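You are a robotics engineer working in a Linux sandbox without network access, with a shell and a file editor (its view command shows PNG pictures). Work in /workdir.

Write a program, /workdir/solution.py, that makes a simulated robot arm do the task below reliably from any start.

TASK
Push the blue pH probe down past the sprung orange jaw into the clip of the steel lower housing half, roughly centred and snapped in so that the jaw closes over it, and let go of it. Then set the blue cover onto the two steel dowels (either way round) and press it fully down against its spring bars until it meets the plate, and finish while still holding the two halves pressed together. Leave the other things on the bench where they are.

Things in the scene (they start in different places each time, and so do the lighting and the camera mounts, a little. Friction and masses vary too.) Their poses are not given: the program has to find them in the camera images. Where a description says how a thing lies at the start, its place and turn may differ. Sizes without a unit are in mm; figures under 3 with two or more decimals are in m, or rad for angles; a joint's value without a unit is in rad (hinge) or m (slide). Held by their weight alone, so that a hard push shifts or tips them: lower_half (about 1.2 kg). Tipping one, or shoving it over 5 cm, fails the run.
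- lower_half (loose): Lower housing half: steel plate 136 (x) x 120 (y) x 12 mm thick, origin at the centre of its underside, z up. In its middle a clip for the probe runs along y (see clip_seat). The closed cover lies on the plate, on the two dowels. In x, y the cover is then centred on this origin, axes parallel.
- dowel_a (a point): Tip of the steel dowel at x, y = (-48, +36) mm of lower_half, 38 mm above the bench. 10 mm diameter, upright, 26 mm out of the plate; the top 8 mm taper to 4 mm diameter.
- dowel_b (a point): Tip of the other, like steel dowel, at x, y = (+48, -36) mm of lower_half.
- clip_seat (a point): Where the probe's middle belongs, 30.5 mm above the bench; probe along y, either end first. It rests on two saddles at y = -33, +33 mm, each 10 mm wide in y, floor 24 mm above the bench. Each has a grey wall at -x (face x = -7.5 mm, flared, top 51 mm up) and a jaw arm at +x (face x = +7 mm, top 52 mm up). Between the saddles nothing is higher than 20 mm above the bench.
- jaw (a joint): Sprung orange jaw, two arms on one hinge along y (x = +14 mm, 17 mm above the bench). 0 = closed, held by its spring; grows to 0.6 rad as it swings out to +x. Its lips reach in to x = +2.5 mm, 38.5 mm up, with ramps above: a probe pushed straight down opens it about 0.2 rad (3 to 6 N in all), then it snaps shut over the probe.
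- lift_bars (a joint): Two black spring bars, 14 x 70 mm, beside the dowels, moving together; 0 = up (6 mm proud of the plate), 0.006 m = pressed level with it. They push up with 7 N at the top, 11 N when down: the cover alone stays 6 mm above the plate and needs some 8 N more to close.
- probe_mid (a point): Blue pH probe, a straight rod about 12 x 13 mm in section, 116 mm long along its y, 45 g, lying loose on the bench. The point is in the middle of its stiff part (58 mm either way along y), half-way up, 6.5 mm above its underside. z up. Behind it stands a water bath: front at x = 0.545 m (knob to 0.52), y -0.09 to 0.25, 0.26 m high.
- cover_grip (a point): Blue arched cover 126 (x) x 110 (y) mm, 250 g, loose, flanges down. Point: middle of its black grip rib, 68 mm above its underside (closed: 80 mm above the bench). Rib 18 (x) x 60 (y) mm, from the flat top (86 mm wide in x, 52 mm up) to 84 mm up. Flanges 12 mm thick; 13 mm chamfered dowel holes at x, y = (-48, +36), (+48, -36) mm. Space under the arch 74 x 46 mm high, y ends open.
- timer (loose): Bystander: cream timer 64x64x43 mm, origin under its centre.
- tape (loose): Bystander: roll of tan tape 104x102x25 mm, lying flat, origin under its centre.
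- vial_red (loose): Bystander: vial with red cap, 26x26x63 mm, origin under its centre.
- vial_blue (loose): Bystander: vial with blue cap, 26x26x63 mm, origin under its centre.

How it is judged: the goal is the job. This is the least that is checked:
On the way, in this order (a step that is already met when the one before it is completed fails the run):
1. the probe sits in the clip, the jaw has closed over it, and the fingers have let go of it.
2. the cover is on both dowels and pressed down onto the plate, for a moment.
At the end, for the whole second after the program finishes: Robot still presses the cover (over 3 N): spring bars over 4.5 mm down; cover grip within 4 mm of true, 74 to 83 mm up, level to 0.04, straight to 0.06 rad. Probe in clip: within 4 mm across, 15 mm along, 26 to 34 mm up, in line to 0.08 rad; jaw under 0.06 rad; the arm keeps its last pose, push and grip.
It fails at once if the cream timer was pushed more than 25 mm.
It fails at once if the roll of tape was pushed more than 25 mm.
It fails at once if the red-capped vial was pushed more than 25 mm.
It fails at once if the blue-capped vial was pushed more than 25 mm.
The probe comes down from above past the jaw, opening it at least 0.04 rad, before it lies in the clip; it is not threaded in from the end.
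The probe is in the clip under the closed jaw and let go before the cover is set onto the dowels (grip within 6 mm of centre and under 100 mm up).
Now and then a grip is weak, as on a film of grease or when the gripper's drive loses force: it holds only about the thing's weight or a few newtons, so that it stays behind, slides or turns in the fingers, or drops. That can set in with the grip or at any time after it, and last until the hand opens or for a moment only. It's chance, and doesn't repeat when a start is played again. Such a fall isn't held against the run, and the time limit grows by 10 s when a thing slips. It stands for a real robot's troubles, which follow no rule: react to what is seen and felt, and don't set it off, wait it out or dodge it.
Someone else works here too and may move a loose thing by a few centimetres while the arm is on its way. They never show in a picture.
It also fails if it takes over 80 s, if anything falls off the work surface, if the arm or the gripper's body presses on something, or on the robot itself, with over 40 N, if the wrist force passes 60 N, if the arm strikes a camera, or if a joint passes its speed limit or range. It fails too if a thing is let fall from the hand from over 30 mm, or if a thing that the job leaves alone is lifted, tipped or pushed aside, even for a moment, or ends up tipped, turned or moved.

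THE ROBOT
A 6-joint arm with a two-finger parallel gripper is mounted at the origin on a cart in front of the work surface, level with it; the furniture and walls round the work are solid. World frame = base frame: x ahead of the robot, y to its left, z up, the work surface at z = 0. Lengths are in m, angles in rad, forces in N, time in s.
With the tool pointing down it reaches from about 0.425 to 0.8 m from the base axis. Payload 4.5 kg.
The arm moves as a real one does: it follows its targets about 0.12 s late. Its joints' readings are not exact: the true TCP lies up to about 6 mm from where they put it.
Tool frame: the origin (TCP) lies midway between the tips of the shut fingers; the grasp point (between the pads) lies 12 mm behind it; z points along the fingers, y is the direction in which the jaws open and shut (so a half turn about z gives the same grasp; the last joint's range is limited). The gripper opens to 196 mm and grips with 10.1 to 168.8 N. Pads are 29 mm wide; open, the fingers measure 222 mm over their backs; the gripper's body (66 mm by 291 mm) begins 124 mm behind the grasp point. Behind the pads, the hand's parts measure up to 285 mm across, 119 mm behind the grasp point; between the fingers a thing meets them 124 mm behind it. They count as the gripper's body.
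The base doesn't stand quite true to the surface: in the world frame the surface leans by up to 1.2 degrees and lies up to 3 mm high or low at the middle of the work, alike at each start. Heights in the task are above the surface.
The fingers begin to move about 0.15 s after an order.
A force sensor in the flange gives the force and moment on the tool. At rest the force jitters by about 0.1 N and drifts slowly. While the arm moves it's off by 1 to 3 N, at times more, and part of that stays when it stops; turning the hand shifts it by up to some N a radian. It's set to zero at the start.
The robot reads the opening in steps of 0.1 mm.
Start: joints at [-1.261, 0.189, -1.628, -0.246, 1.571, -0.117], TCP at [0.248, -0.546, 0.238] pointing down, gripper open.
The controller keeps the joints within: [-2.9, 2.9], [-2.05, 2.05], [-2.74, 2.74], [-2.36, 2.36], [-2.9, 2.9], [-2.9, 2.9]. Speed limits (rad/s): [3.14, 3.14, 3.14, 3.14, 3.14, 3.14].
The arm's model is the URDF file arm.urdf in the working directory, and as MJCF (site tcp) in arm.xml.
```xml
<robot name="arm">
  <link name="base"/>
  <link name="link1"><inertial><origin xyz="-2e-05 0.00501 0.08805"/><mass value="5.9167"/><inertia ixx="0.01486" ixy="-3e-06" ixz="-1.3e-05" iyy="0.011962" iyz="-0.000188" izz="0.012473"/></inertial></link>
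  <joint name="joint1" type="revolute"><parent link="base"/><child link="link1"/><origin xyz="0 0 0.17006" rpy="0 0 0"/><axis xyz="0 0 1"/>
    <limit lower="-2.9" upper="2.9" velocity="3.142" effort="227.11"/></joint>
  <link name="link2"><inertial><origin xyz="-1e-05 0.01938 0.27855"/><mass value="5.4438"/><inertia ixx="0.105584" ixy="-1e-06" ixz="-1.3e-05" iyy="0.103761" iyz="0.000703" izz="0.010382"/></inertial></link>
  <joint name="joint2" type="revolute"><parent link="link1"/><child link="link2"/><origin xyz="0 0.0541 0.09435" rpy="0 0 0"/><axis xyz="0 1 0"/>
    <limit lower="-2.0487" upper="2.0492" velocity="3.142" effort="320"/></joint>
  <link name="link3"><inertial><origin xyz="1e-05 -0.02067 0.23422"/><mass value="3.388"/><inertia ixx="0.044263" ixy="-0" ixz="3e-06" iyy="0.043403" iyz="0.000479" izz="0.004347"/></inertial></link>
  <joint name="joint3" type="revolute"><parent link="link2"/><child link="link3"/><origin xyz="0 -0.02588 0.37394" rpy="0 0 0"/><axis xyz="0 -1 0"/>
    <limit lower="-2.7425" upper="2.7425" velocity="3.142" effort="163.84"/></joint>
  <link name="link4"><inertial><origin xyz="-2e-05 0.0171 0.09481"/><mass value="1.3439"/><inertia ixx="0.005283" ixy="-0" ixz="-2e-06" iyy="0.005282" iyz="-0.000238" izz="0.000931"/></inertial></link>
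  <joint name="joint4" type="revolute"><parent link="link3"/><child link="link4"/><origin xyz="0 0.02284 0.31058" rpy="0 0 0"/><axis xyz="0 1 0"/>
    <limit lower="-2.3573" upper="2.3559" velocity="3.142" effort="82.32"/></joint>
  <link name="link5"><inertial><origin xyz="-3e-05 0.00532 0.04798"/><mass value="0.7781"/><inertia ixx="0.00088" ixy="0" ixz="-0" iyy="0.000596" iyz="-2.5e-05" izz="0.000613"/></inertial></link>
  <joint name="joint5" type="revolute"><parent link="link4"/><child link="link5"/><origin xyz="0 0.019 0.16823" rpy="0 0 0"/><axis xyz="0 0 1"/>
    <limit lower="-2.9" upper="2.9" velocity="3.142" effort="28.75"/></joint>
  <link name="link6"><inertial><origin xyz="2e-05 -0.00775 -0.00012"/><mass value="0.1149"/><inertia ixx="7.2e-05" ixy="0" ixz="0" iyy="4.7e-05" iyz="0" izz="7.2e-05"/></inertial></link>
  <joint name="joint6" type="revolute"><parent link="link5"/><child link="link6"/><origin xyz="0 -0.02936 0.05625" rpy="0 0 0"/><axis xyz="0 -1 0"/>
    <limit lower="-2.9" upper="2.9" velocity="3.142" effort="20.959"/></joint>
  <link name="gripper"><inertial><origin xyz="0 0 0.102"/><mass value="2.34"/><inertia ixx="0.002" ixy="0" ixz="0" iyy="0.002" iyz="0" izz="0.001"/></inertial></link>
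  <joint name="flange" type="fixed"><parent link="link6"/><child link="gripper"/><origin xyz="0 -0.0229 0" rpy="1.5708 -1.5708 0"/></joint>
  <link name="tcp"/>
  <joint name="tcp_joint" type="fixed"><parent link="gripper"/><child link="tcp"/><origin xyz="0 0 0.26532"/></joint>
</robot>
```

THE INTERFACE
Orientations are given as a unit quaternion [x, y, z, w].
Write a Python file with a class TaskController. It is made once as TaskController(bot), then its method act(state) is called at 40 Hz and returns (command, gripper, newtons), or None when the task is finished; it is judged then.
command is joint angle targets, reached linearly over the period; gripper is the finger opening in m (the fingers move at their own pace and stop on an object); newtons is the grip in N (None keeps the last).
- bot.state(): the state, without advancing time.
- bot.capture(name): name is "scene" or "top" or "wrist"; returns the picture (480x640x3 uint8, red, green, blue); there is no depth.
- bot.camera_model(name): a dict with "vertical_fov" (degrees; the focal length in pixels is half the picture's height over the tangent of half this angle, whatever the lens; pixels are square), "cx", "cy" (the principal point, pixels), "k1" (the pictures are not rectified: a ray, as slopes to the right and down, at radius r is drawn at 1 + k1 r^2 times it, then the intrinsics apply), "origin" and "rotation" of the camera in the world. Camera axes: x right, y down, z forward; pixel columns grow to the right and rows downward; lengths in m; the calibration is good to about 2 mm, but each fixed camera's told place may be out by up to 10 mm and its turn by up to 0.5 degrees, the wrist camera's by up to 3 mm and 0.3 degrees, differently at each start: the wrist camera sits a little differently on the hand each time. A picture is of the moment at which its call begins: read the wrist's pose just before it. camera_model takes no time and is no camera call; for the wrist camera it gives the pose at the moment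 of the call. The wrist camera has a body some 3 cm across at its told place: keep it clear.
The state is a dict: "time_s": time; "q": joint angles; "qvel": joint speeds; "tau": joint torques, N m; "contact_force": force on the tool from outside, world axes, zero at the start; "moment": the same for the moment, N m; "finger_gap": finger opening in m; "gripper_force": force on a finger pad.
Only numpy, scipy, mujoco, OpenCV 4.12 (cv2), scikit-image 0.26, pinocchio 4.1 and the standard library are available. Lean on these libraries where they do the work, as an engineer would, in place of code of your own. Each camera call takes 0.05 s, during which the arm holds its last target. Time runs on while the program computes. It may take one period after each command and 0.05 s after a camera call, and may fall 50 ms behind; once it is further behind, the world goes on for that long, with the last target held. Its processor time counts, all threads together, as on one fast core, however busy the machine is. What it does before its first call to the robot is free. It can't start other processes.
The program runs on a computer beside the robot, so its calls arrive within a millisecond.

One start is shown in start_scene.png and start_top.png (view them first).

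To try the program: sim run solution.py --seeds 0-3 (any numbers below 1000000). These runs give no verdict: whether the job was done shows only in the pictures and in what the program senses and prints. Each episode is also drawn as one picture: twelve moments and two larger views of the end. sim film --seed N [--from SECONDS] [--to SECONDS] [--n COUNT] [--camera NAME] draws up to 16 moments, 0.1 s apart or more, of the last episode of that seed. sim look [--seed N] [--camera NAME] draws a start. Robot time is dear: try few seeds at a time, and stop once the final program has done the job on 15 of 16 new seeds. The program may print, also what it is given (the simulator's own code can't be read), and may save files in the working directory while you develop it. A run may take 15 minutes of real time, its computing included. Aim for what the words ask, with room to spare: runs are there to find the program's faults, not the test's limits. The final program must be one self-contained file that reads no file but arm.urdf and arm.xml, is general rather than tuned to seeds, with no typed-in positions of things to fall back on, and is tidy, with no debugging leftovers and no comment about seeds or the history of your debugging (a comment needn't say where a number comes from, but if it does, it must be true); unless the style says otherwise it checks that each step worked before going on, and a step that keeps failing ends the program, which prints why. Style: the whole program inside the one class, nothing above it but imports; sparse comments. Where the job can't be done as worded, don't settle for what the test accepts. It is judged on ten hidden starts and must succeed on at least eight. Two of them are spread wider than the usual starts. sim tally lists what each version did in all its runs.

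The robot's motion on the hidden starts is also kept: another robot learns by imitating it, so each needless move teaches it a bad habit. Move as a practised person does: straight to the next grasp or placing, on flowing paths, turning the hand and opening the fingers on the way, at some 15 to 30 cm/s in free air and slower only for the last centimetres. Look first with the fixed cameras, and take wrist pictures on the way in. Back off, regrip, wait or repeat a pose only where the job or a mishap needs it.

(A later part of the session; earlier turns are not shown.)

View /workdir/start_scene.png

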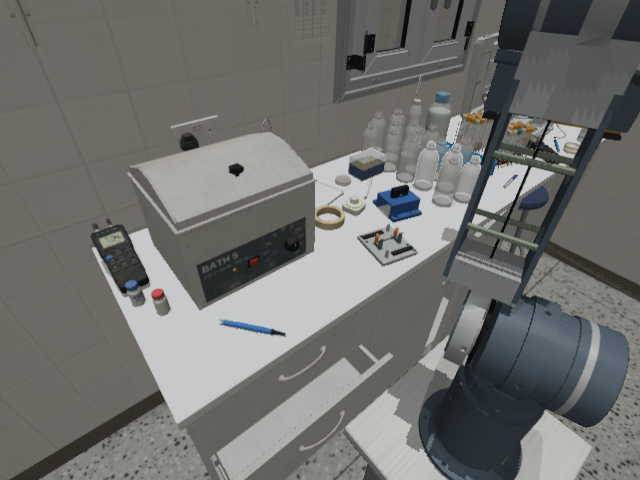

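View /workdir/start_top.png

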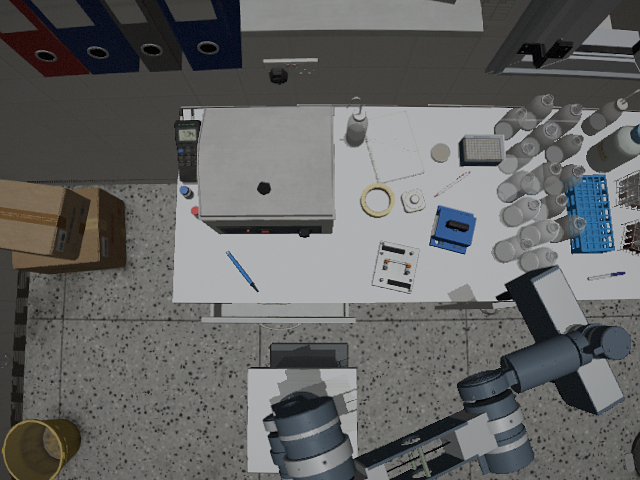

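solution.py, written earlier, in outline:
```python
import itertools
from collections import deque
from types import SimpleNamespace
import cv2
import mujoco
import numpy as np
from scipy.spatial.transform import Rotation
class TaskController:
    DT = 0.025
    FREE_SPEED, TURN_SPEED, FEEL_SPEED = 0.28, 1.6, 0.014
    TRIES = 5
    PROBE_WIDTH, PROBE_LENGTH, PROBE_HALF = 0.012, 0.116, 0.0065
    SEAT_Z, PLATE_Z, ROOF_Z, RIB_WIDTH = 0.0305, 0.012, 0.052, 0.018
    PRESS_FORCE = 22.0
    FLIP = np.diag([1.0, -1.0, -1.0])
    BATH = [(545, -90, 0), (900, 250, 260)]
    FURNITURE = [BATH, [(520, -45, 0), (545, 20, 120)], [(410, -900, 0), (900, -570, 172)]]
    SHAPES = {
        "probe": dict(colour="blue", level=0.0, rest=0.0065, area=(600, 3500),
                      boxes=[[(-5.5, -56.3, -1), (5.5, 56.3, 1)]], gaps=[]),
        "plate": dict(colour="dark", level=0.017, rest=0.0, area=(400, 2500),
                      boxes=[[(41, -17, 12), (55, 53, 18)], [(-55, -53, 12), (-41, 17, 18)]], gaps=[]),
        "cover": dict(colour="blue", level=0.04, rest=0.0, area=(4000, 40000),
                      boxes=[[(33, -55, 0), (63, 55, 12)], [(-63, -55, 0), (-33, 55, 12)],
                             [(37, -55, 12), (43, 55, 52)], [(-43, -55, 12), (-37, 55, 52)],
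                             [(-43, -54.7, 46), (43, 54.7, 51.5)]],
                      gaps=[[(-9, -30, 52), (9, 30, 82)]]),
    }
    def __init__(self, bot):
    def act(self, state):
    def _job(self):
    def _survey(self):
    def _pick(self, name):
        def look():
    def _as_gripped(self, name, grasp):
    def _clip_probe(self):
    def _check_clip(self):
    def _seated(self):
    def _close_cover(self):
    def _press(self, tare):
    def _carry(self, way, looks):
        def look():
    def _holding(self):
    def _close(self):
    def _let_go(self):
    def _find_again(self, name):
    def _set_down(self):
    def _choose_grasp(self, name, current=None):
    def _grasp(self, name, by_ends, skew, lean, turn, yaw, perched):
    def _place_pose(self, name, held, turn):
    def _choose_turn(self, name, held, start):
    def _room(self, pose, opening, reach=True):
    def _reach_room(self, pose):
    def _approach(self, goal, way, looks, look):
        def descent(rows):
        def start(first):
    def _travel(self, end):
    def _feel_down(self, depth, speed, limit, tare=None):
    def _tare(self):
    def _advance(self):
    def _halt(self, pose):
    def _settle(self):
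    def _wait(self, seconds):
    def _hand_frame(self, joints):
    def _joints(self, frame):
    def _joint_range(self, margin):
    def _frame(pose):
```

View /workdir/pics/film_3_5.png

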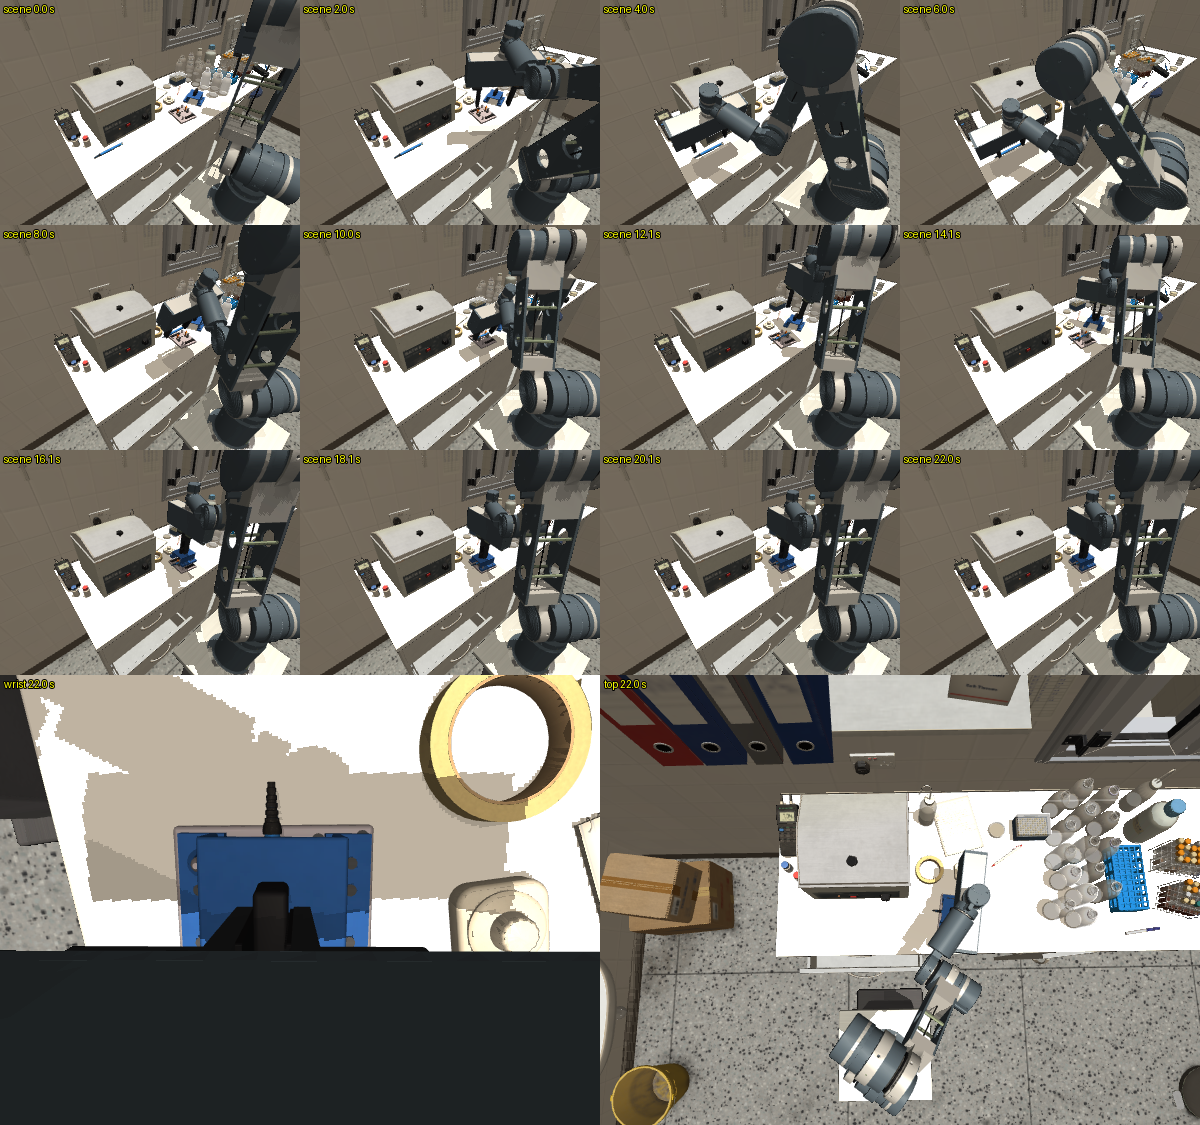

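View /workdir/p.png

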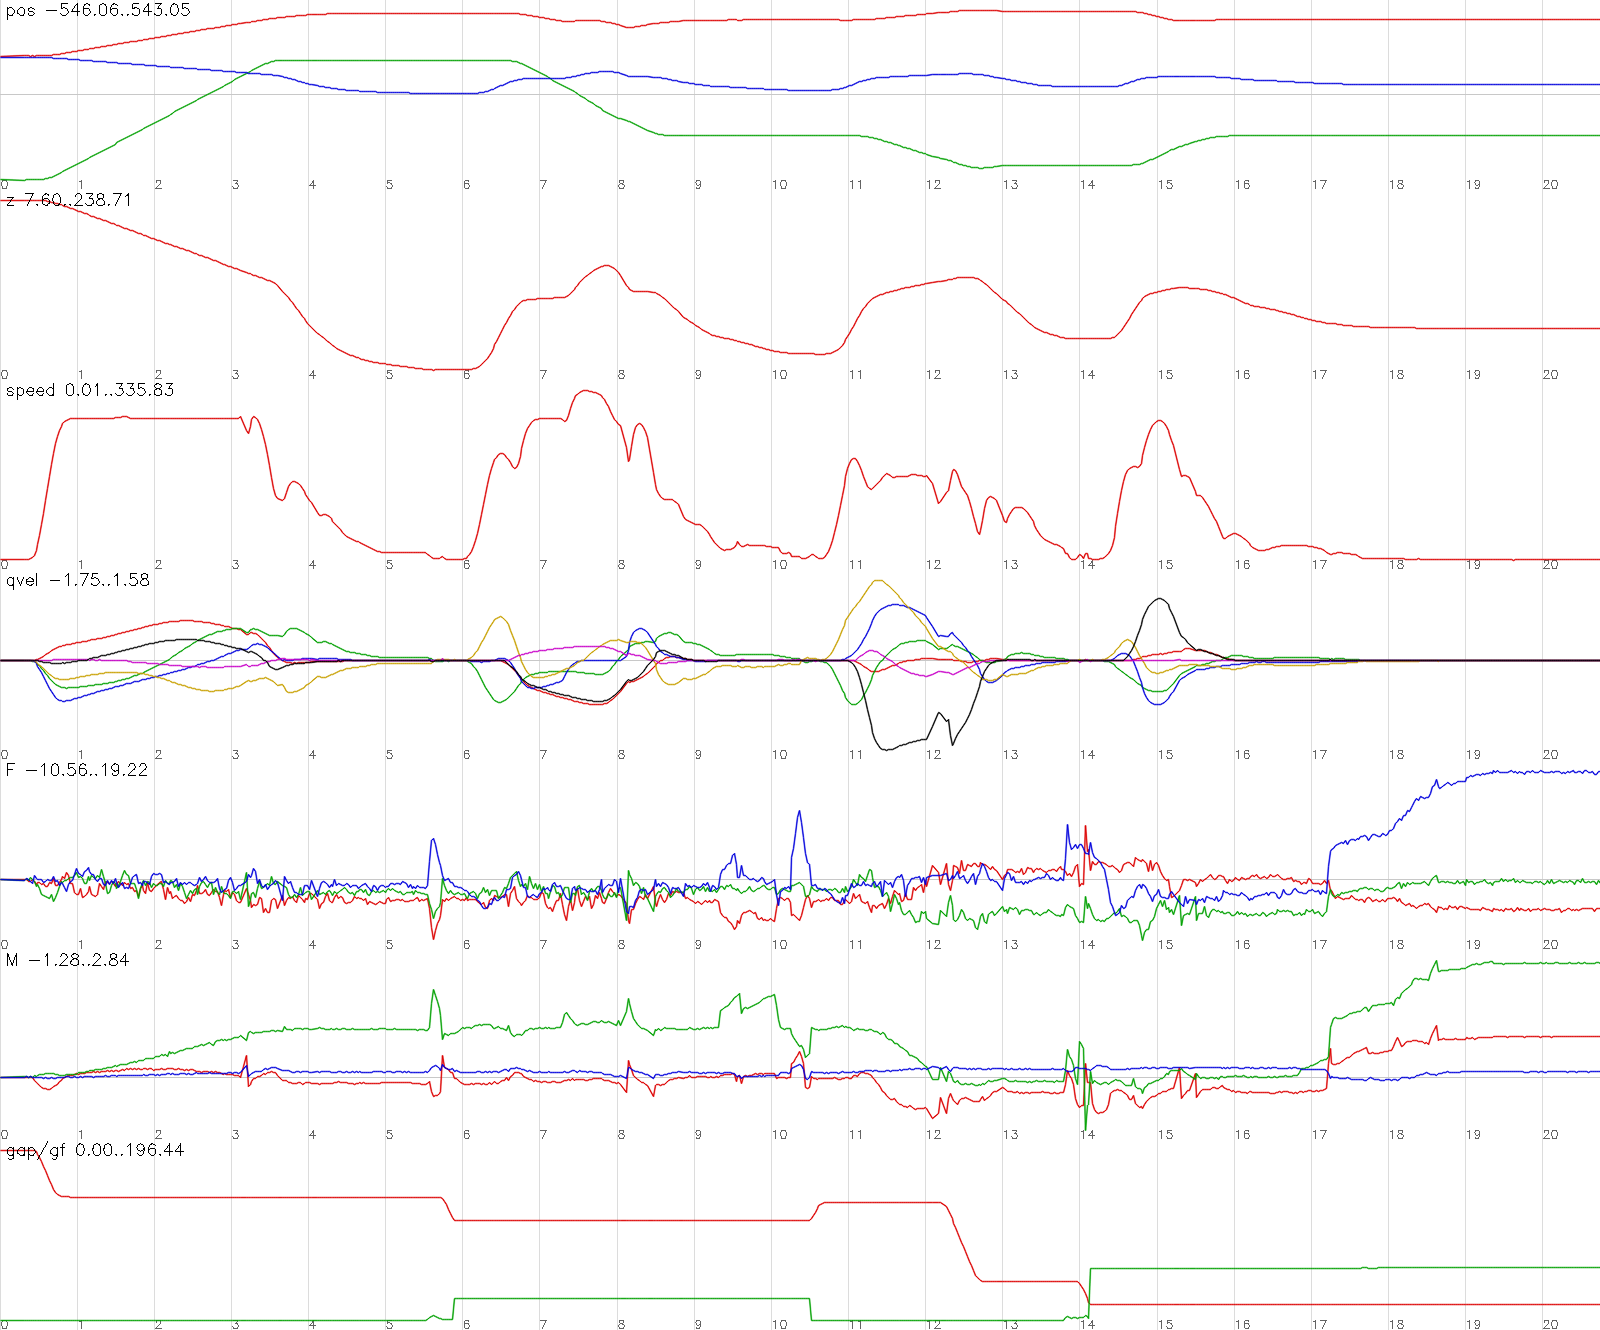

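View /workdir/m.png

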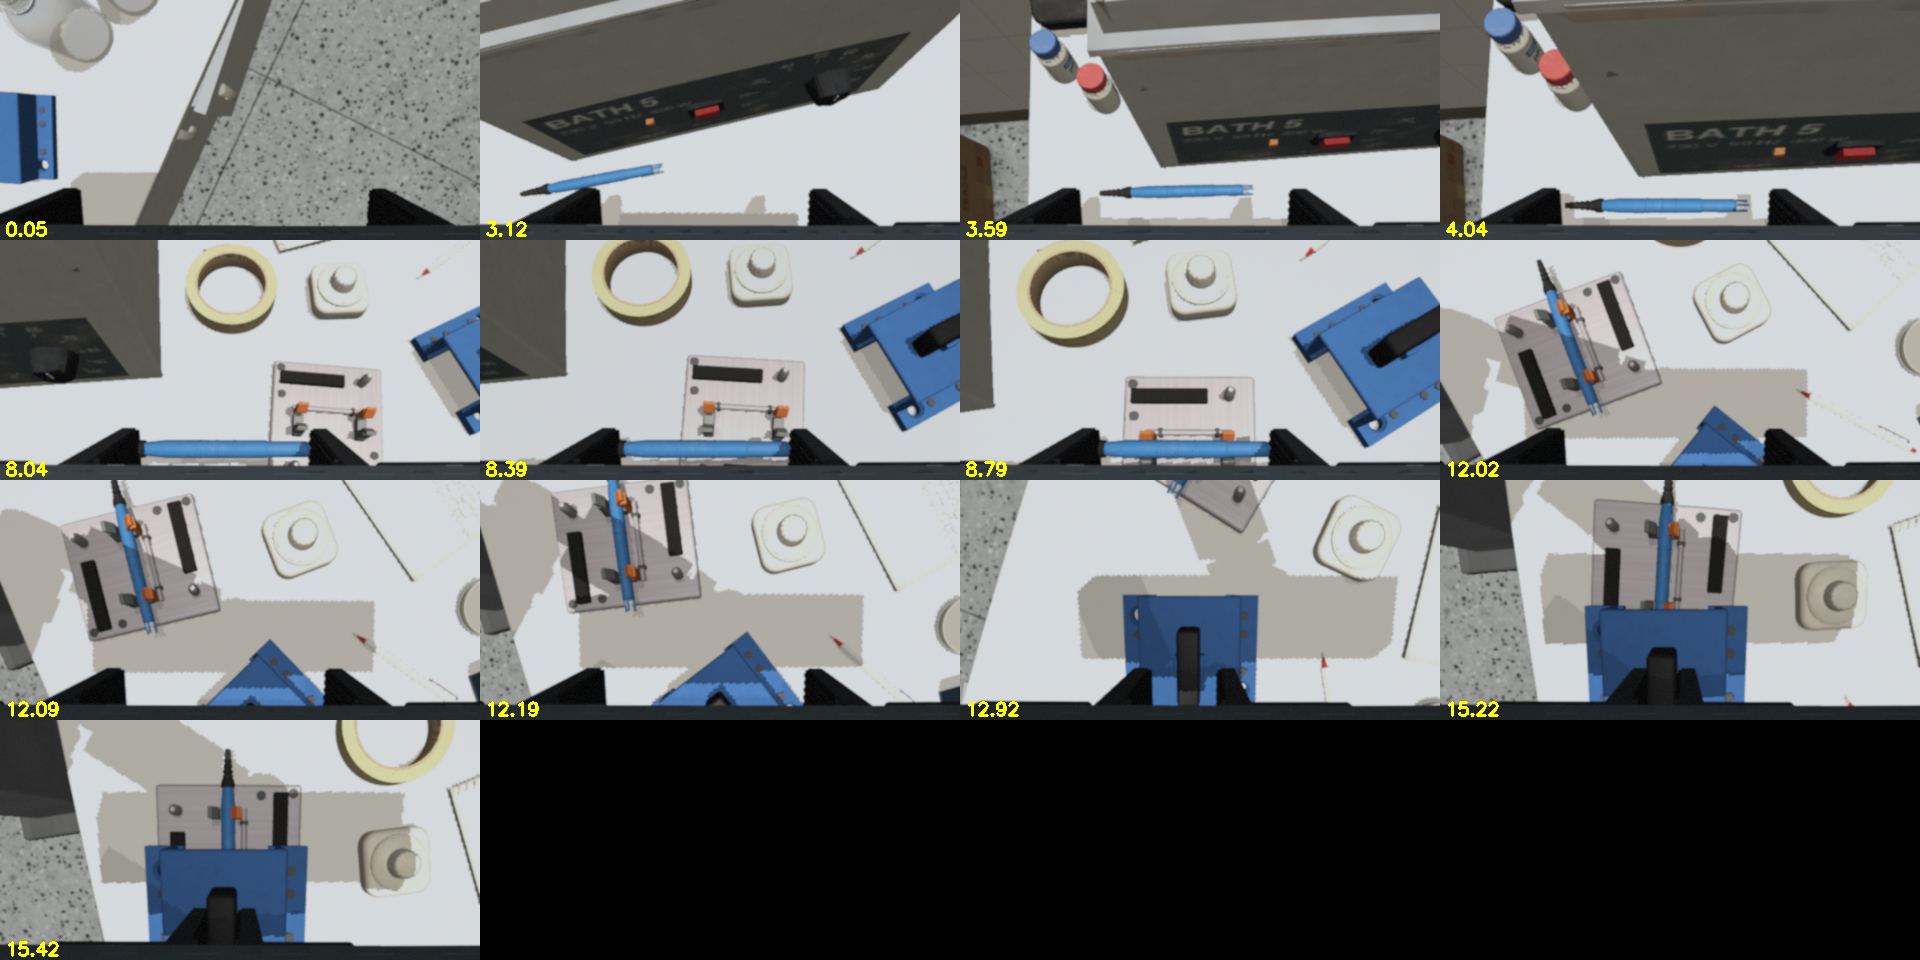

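```bash
cd /workdir; cat > t2.py <<'E'
import pickle,time,sys,cv2,numpy as np
from solution import TaskController as T
np.set_printoptions(precision=3,suppress=True,linewidth=150)
D=pickle.load(open('d/p1.pkl','rb'))
class Bot:
    def camera_model(s,n):return D[n][1]
    def capture(s,n):return s.im
b=Bot();c=T(b)
L=D['log'];a=[l[0] for l in L if abs(l[0]['time_s']-16.85)<.01][0];e=[l[0] for l in L if abs(l[0]['time_s']-17.1)<.01][0]
F=e['contact_force']-a['contact_force'];H=c._hand_frame(e['q']);print(F,e['moment']-a['moment'])
for y in(-.1,.1):
  for z in (0,.2653):print(y,z,np.cross(H[:3,:3]@[-.015,y,-z],F))
for s in range(40):
    b.im=cv2.imread(f'looks/top_{s}.png')[...,::-1].copy();v=c._picture('top');c.things={};c.vials={};c._spot_vials(v)
    o=''
    for n in c.shapes:
        sc=[];om=T._match
        c._match=lambda *a:(sc.append(om(c,*a)),sc[-1])[1]
        ok=c._find(n,v);p=c._pose(c.things[n]) if ok else np.zeros(6)
        o+=f" {n} {p[:2]} {(np.degrees(p[3])+90)%180-90:4.0f} {[round(x,2) for x in sorted([x[0] for x in sc])[::-1][:3]]}"
    print(s,o,c.vials)
E
python t2.py
```

```text
[-24.103 -13.732  32.965] [-0.803  4.581  1.247]
-0.1 0 [-3.307  0.806 -2.082]
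-0.1 0.2653 [-6.98   4.804 -3.102]
0.1 0 [3.272 0.331 2.53 ]
0.1 0.2653 [-0.4    4.328  1.511]
0  probe [0.41 0.26]  -42 [0.78] plate [ 0.474 -0.285]  -24 [0.71, 0.7, 0.4] cover [ 0.447 -0.508]    6 [0.82] {'red': array([0.593, 0.302]), 'blue': array([0.663, 0.332])}
1  probe [0.482 0.218]  -42 [0.74] plate [ 0.453 -0.223]   18 [0.73, 0.73, 0.42] cover [ 0.608 -0.359]   48 [0.85] {'red': array([0.606, 0.373]), 'blue': array([0.665, 0.363])}
2  probe [0.431 0.205]    0 [0.79] plate [ 0.498 -0.269]  -18 [0.69, 0.69, 0.32] cover [ 0.577 -0.447]  -48 [0.83] {'red': array([0.575, 0.304]), 'blue': array([0.638, 0.321])}
3  probe [0.468 0.077]   54 [0.7] plate [ 0.487 -0.308]    6 [0.62, 0.62, 0.25] cover [ 0.558 -0.463]    6 [0.81] {'red': array([0.616, 0.344]), 'blue': array([0.682, 0.332])}
4  probe [0.437 0.028]  -30 [0.75] plate [ 0.459 -0.276]  -18 [0.72, 0.7, 0.4] cover [ 0.443 -0.45 ]   18 [0.84] {'red': array([0.552, 0.359])}
5  probe [0.522 0.227]   -6 [0.68] plate [ 0.479 -0.259]   -6 [0.67, 0.67, 0.33] cover [ 0.536 -0.449]   24 [0.8] {'blue': array([0.665, 0.345])}
6  probe [0.549 0.246]  -12 [0.72, 0.66] plate [ 0.476 -0.161]   -6 [0.59, 0.57] cover [ 0.469 -0.349]  -66 [0.75] {'red': array([0.634, 0.36 ])}
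7  probe [0.535 0.271]  -36 [0.72] plate [ 0.488 -0.157]  -12 [0.71, 0.68, 0.33] cover [ 0.549 -0.364]   30 [0.85] {'red': array([0.473, 0.341]), 'blue': array([0.661, 0.357])}
8  probe [0.416 0.125]   -6 [0.7] plate [ 0.434 -0.211]   12 [0.67, 0.66, 0.27] cover [ 0.485 -0.409]   30 [0.8] {'red': array([0.564, 0.317]), 'blue': array([0.619, 0.36 ])}
9  probe [0.423 0.263]  -42 [0.75] plate [ 0.434 -0.316]   12 [0.7, 0.7, 0.17] cover [ 0.498 -0.479]   42 [0.81] {'red': array([0.605, 0.345]), 'blue': array([0.685, 0.295])}
10  probe [0.426 0.066]   54 [0.62] plate [ 0.485 -0.156]  -12 [0.62, 0.6, 0.39] cover [ 0.463 -0.36 ]   36 [0.76] {'red': array([0.594, 0.371]), 'blue': array([0.423, 0.062])}
11  probe [0.382 0.161]   12 [0.77] plate [ 0.433 -0.229]  -24 [0.73, 0.72, 0.41] cover [ 0.429 -0.482]   18 [0.8] {'red': array([0.553, 0.337]), 'blue': array([0.637, 0.323])}
12  probe [0.496 0.101]  -12 [0.73] plate [ 0.429 -0.264]  -18 [0.68, 0.67, 0.29] cover [ 0.6   -0.306]    0 [0.79] {'red': array([0.587, 0.336]), 'blue': array([0.661, 0.329])}
13  probe [0.441 0.309]  -42 [0.75, 0.68] plate [ 0.56  -0.182]  -12 [0.61, 0.6, 0.36] cover [ 0.433 -0.401]  -84 [0.73] {'red': array([0.592, 0.343])}
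14  probe [0.503 0.246]  -42 [0.74] plate [ 0.42  -0.261]   12 [0.7, 0.7, 0.2] cover [ 0.539 -0.415]  -54 [0.86] {'red': array([0.573, 0.356])}
15  probe [0.438 0.023]   42 [0.7, 0.6] plate [ 0.461 -0.177]  -18 [0.61, 0.6, 0.24] cover [ 0.46  -0.419]  -24 [0.76] {}
16  probe [0.479 0.059]   36 [0.74] plate [ 0.457 -0.195]   -6 [0.72, 0.69, 0.18] cover [ 0.479 -0.411]   36 [0.82] {'red': array([0.635, 0.304])}
17  probe [0.488 0.097]   42 [0.69, 0.68] plate [ 0.463 -0.304]   -6 [0.72, 0.68] cover [ 0.519 -0.47 ]   12 [0.72] {'red': array([0.64, 0.32])}
18  probe [0.415 0.183]  -42 [0.76] plate [ 0.467 -0.226]  -18 [0.7, 0.68, 0.19] cover [ 0.459 -0.418]   78 [0.78] {'red': array([0.57, 0.35]), 'blue': array([0.641, 0.313])}
19  probe [0.437 0.127]  -36 [0.69] plate [ 0.46  -0.216]  -18 [0.69, 0.67, 0.37] cover [ 0.444 -0.458]    0 [0.78] {'red': array([0.56 , 0.318])}
20  probe [0.473 0.041]   -6 [0.76] plate [ 0.479 -0.228]    0 [0.64, 0.64] cover [0. 0.]    0 [] {'red': array([0.562, 0.38 ]), 'blue': array([0.631, 0.34 ])}
21  probe [0.453 0.292]  -84 [0.6] plate [ 0.443 -0.212]  -18 [0.68, 0.67, 0.33] cover [ 0.454 -0.396]  -66 [0.78] {'blue': array([0.657, 0.353])}
22  probe [0.479 0.285]   -6 [0.78] plate [ 0.434 -0.198]    6 [0.68, 0.67, 0.28] cover [ 0.488 -0.352]  -90 [0.81] {'red': array([0.588, 0.359]), 'blue': array([0.662, 0.325])}
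23  probe [0.562 0.34 ]   42 [0.69] plate [ 0.473 -0.165]  -18 [0.74, 0.71, 0.4] cover [ 0.575 -0.334]   54 [0.8] {'red': array([0.607, 0.371])}
24  probe [0.514 0.078]   30 [0.74] plate [ 0.45  -0.305]    0 [0.61, 0.61, 0.35] cover [ 0.445 -0.509]  -84 [0.74] {'red': array([0.607, 0.356]), 'blue': array([0.685, 0.312])}
25  probe [ 0.51  -0.478]   72 [0.69, 0.62, 0.5] plate [0. 0.]    0 [] cover [0. 0.]    0 [] {'red': array([0.628, 0.336]), 'blue': array([0.688, 0.35 ])}
26  probe [0.482 0.158]   72 [0.72] plate [ 0.496 -0.291]    6 [0.64, 0.62] cover [ 0.526 -0.455]   18 [0.81] {'red': array([0.607, 0.328]), 'blue': array([0.674, 0.331])}
27  probe [0.516 0.215]    0 [0.69] plate [ 0.503 -0.179]  -12 [0.67, 0.65, 0.34] cover [ 0.454 -0.365]   30 [0.8] {'red': array([0.597, 0.325]), 'blue': array([0.669, 0.329])}
28  probe [0.445 0.174]    0 [0.82] plate [ 0.46  -0.263]  -18 [0.75, 0.73, 0.17] cover [ 0.541 -0.447]   60 [0.84] {'red': array([0.563, 0.34 ]), 'blue': array([0.647, 0.384])}
29  probe [ 0.418 -0.005]   48 [0.67] plate [ 0.438 -0.194]  -12 [0.72, 0.69, 0.28] cover [ 0.508 -0.45 ]  -30 [0.83] {'red': array([0.597, 0.342]), 'blue': array([0.655, 0.316])}
30  probe [0.46  0.153]  -66 [0.7] plate [ 0.432 -0.23 ]    0 [0.66, 0.64, 0.22] cover [ 0.473 -0.423]  -54 [0.81] {'red': array([0.619, 0.319])}
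31  probe [0.484 0.105]   42 [0.75] plate [ 0.457 -0.256]    0 [0.7, 0.69, 0.34] cover [ 0.529 -0.413]  -78 [0.81] {'red': array([0.588, 0.337]), 'blue': array([0.662, 0.366])}
32  probe [0.384 0.281]   -6 [0.74] plate [ 0.45  -0.144]   -6 [0.67, 0.67, 0.34] cover [ 0.458 -0.311]    6 [0.82] {'red': array([0.573, 0.329]), 'blue': array([0.67 , 0.377])}
33  probe [ 0.44  -0.014]  -66 [0.77] plate [ 0.427 -0.323]  -12 [0.75, 0.74, 0.37] cover [ 0.434 -0.491]  -24 [0.82] {}
34  probe [0.461 0.108]   72 [0.61] plate [0. 0.]    0 [0.25] cover [ 0.576 -0.455]   30 [0.74] {'red': array([0.58 , 0.358]), 'blue': array([0.454, 0.102])}
35  probe [0.447 0.049]   78 [0.57] plate [0. 0.]    0 [0.27] cover [ 0.524 -0.408]  -66 [0.48] {'blue': array([0.441, 0.045])}
36  probe [0.482 0.227]   36 [0.74, 0.6] plate [ 0.42  -0.276]   -6 [0.68, 0.66] cover [ 0.528 -0.466]   -6 [0.74] {'red': array([0.63 , 0.309]), 'blue': array([0.517, 0.292])}
37  probe [0.467 0.035]  -84 [0.7] plate [ 0.483 -0.228]    6 [0.74, 0.72, 0.44] cover [ 0.412 -0.398]  -24 [0.79] {'red': array([0.595, 0.306]), 'blue': array([0.644, 0.348])}
38  probe [ 0.445 -0.   ]   -6 [0.76] plate [ 0.425 -0.359]    6 [0.63, 0.62, 0.35] cover [ 0.487 -0.508]    6 [0.83] {'red': array([0.561, 0.315]), 'blue': array([0.631, 0.354])}
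39  probe [0.524 0.293]  -84 [0.67] plate [ 0.475 -0.178]   -6 [0.67, 0.64] cover [ 0.454 -0.354]   60 [0.82] {'red': array([0.6  , 0.328]), 'blue': array([0.655, 0.316])}
```

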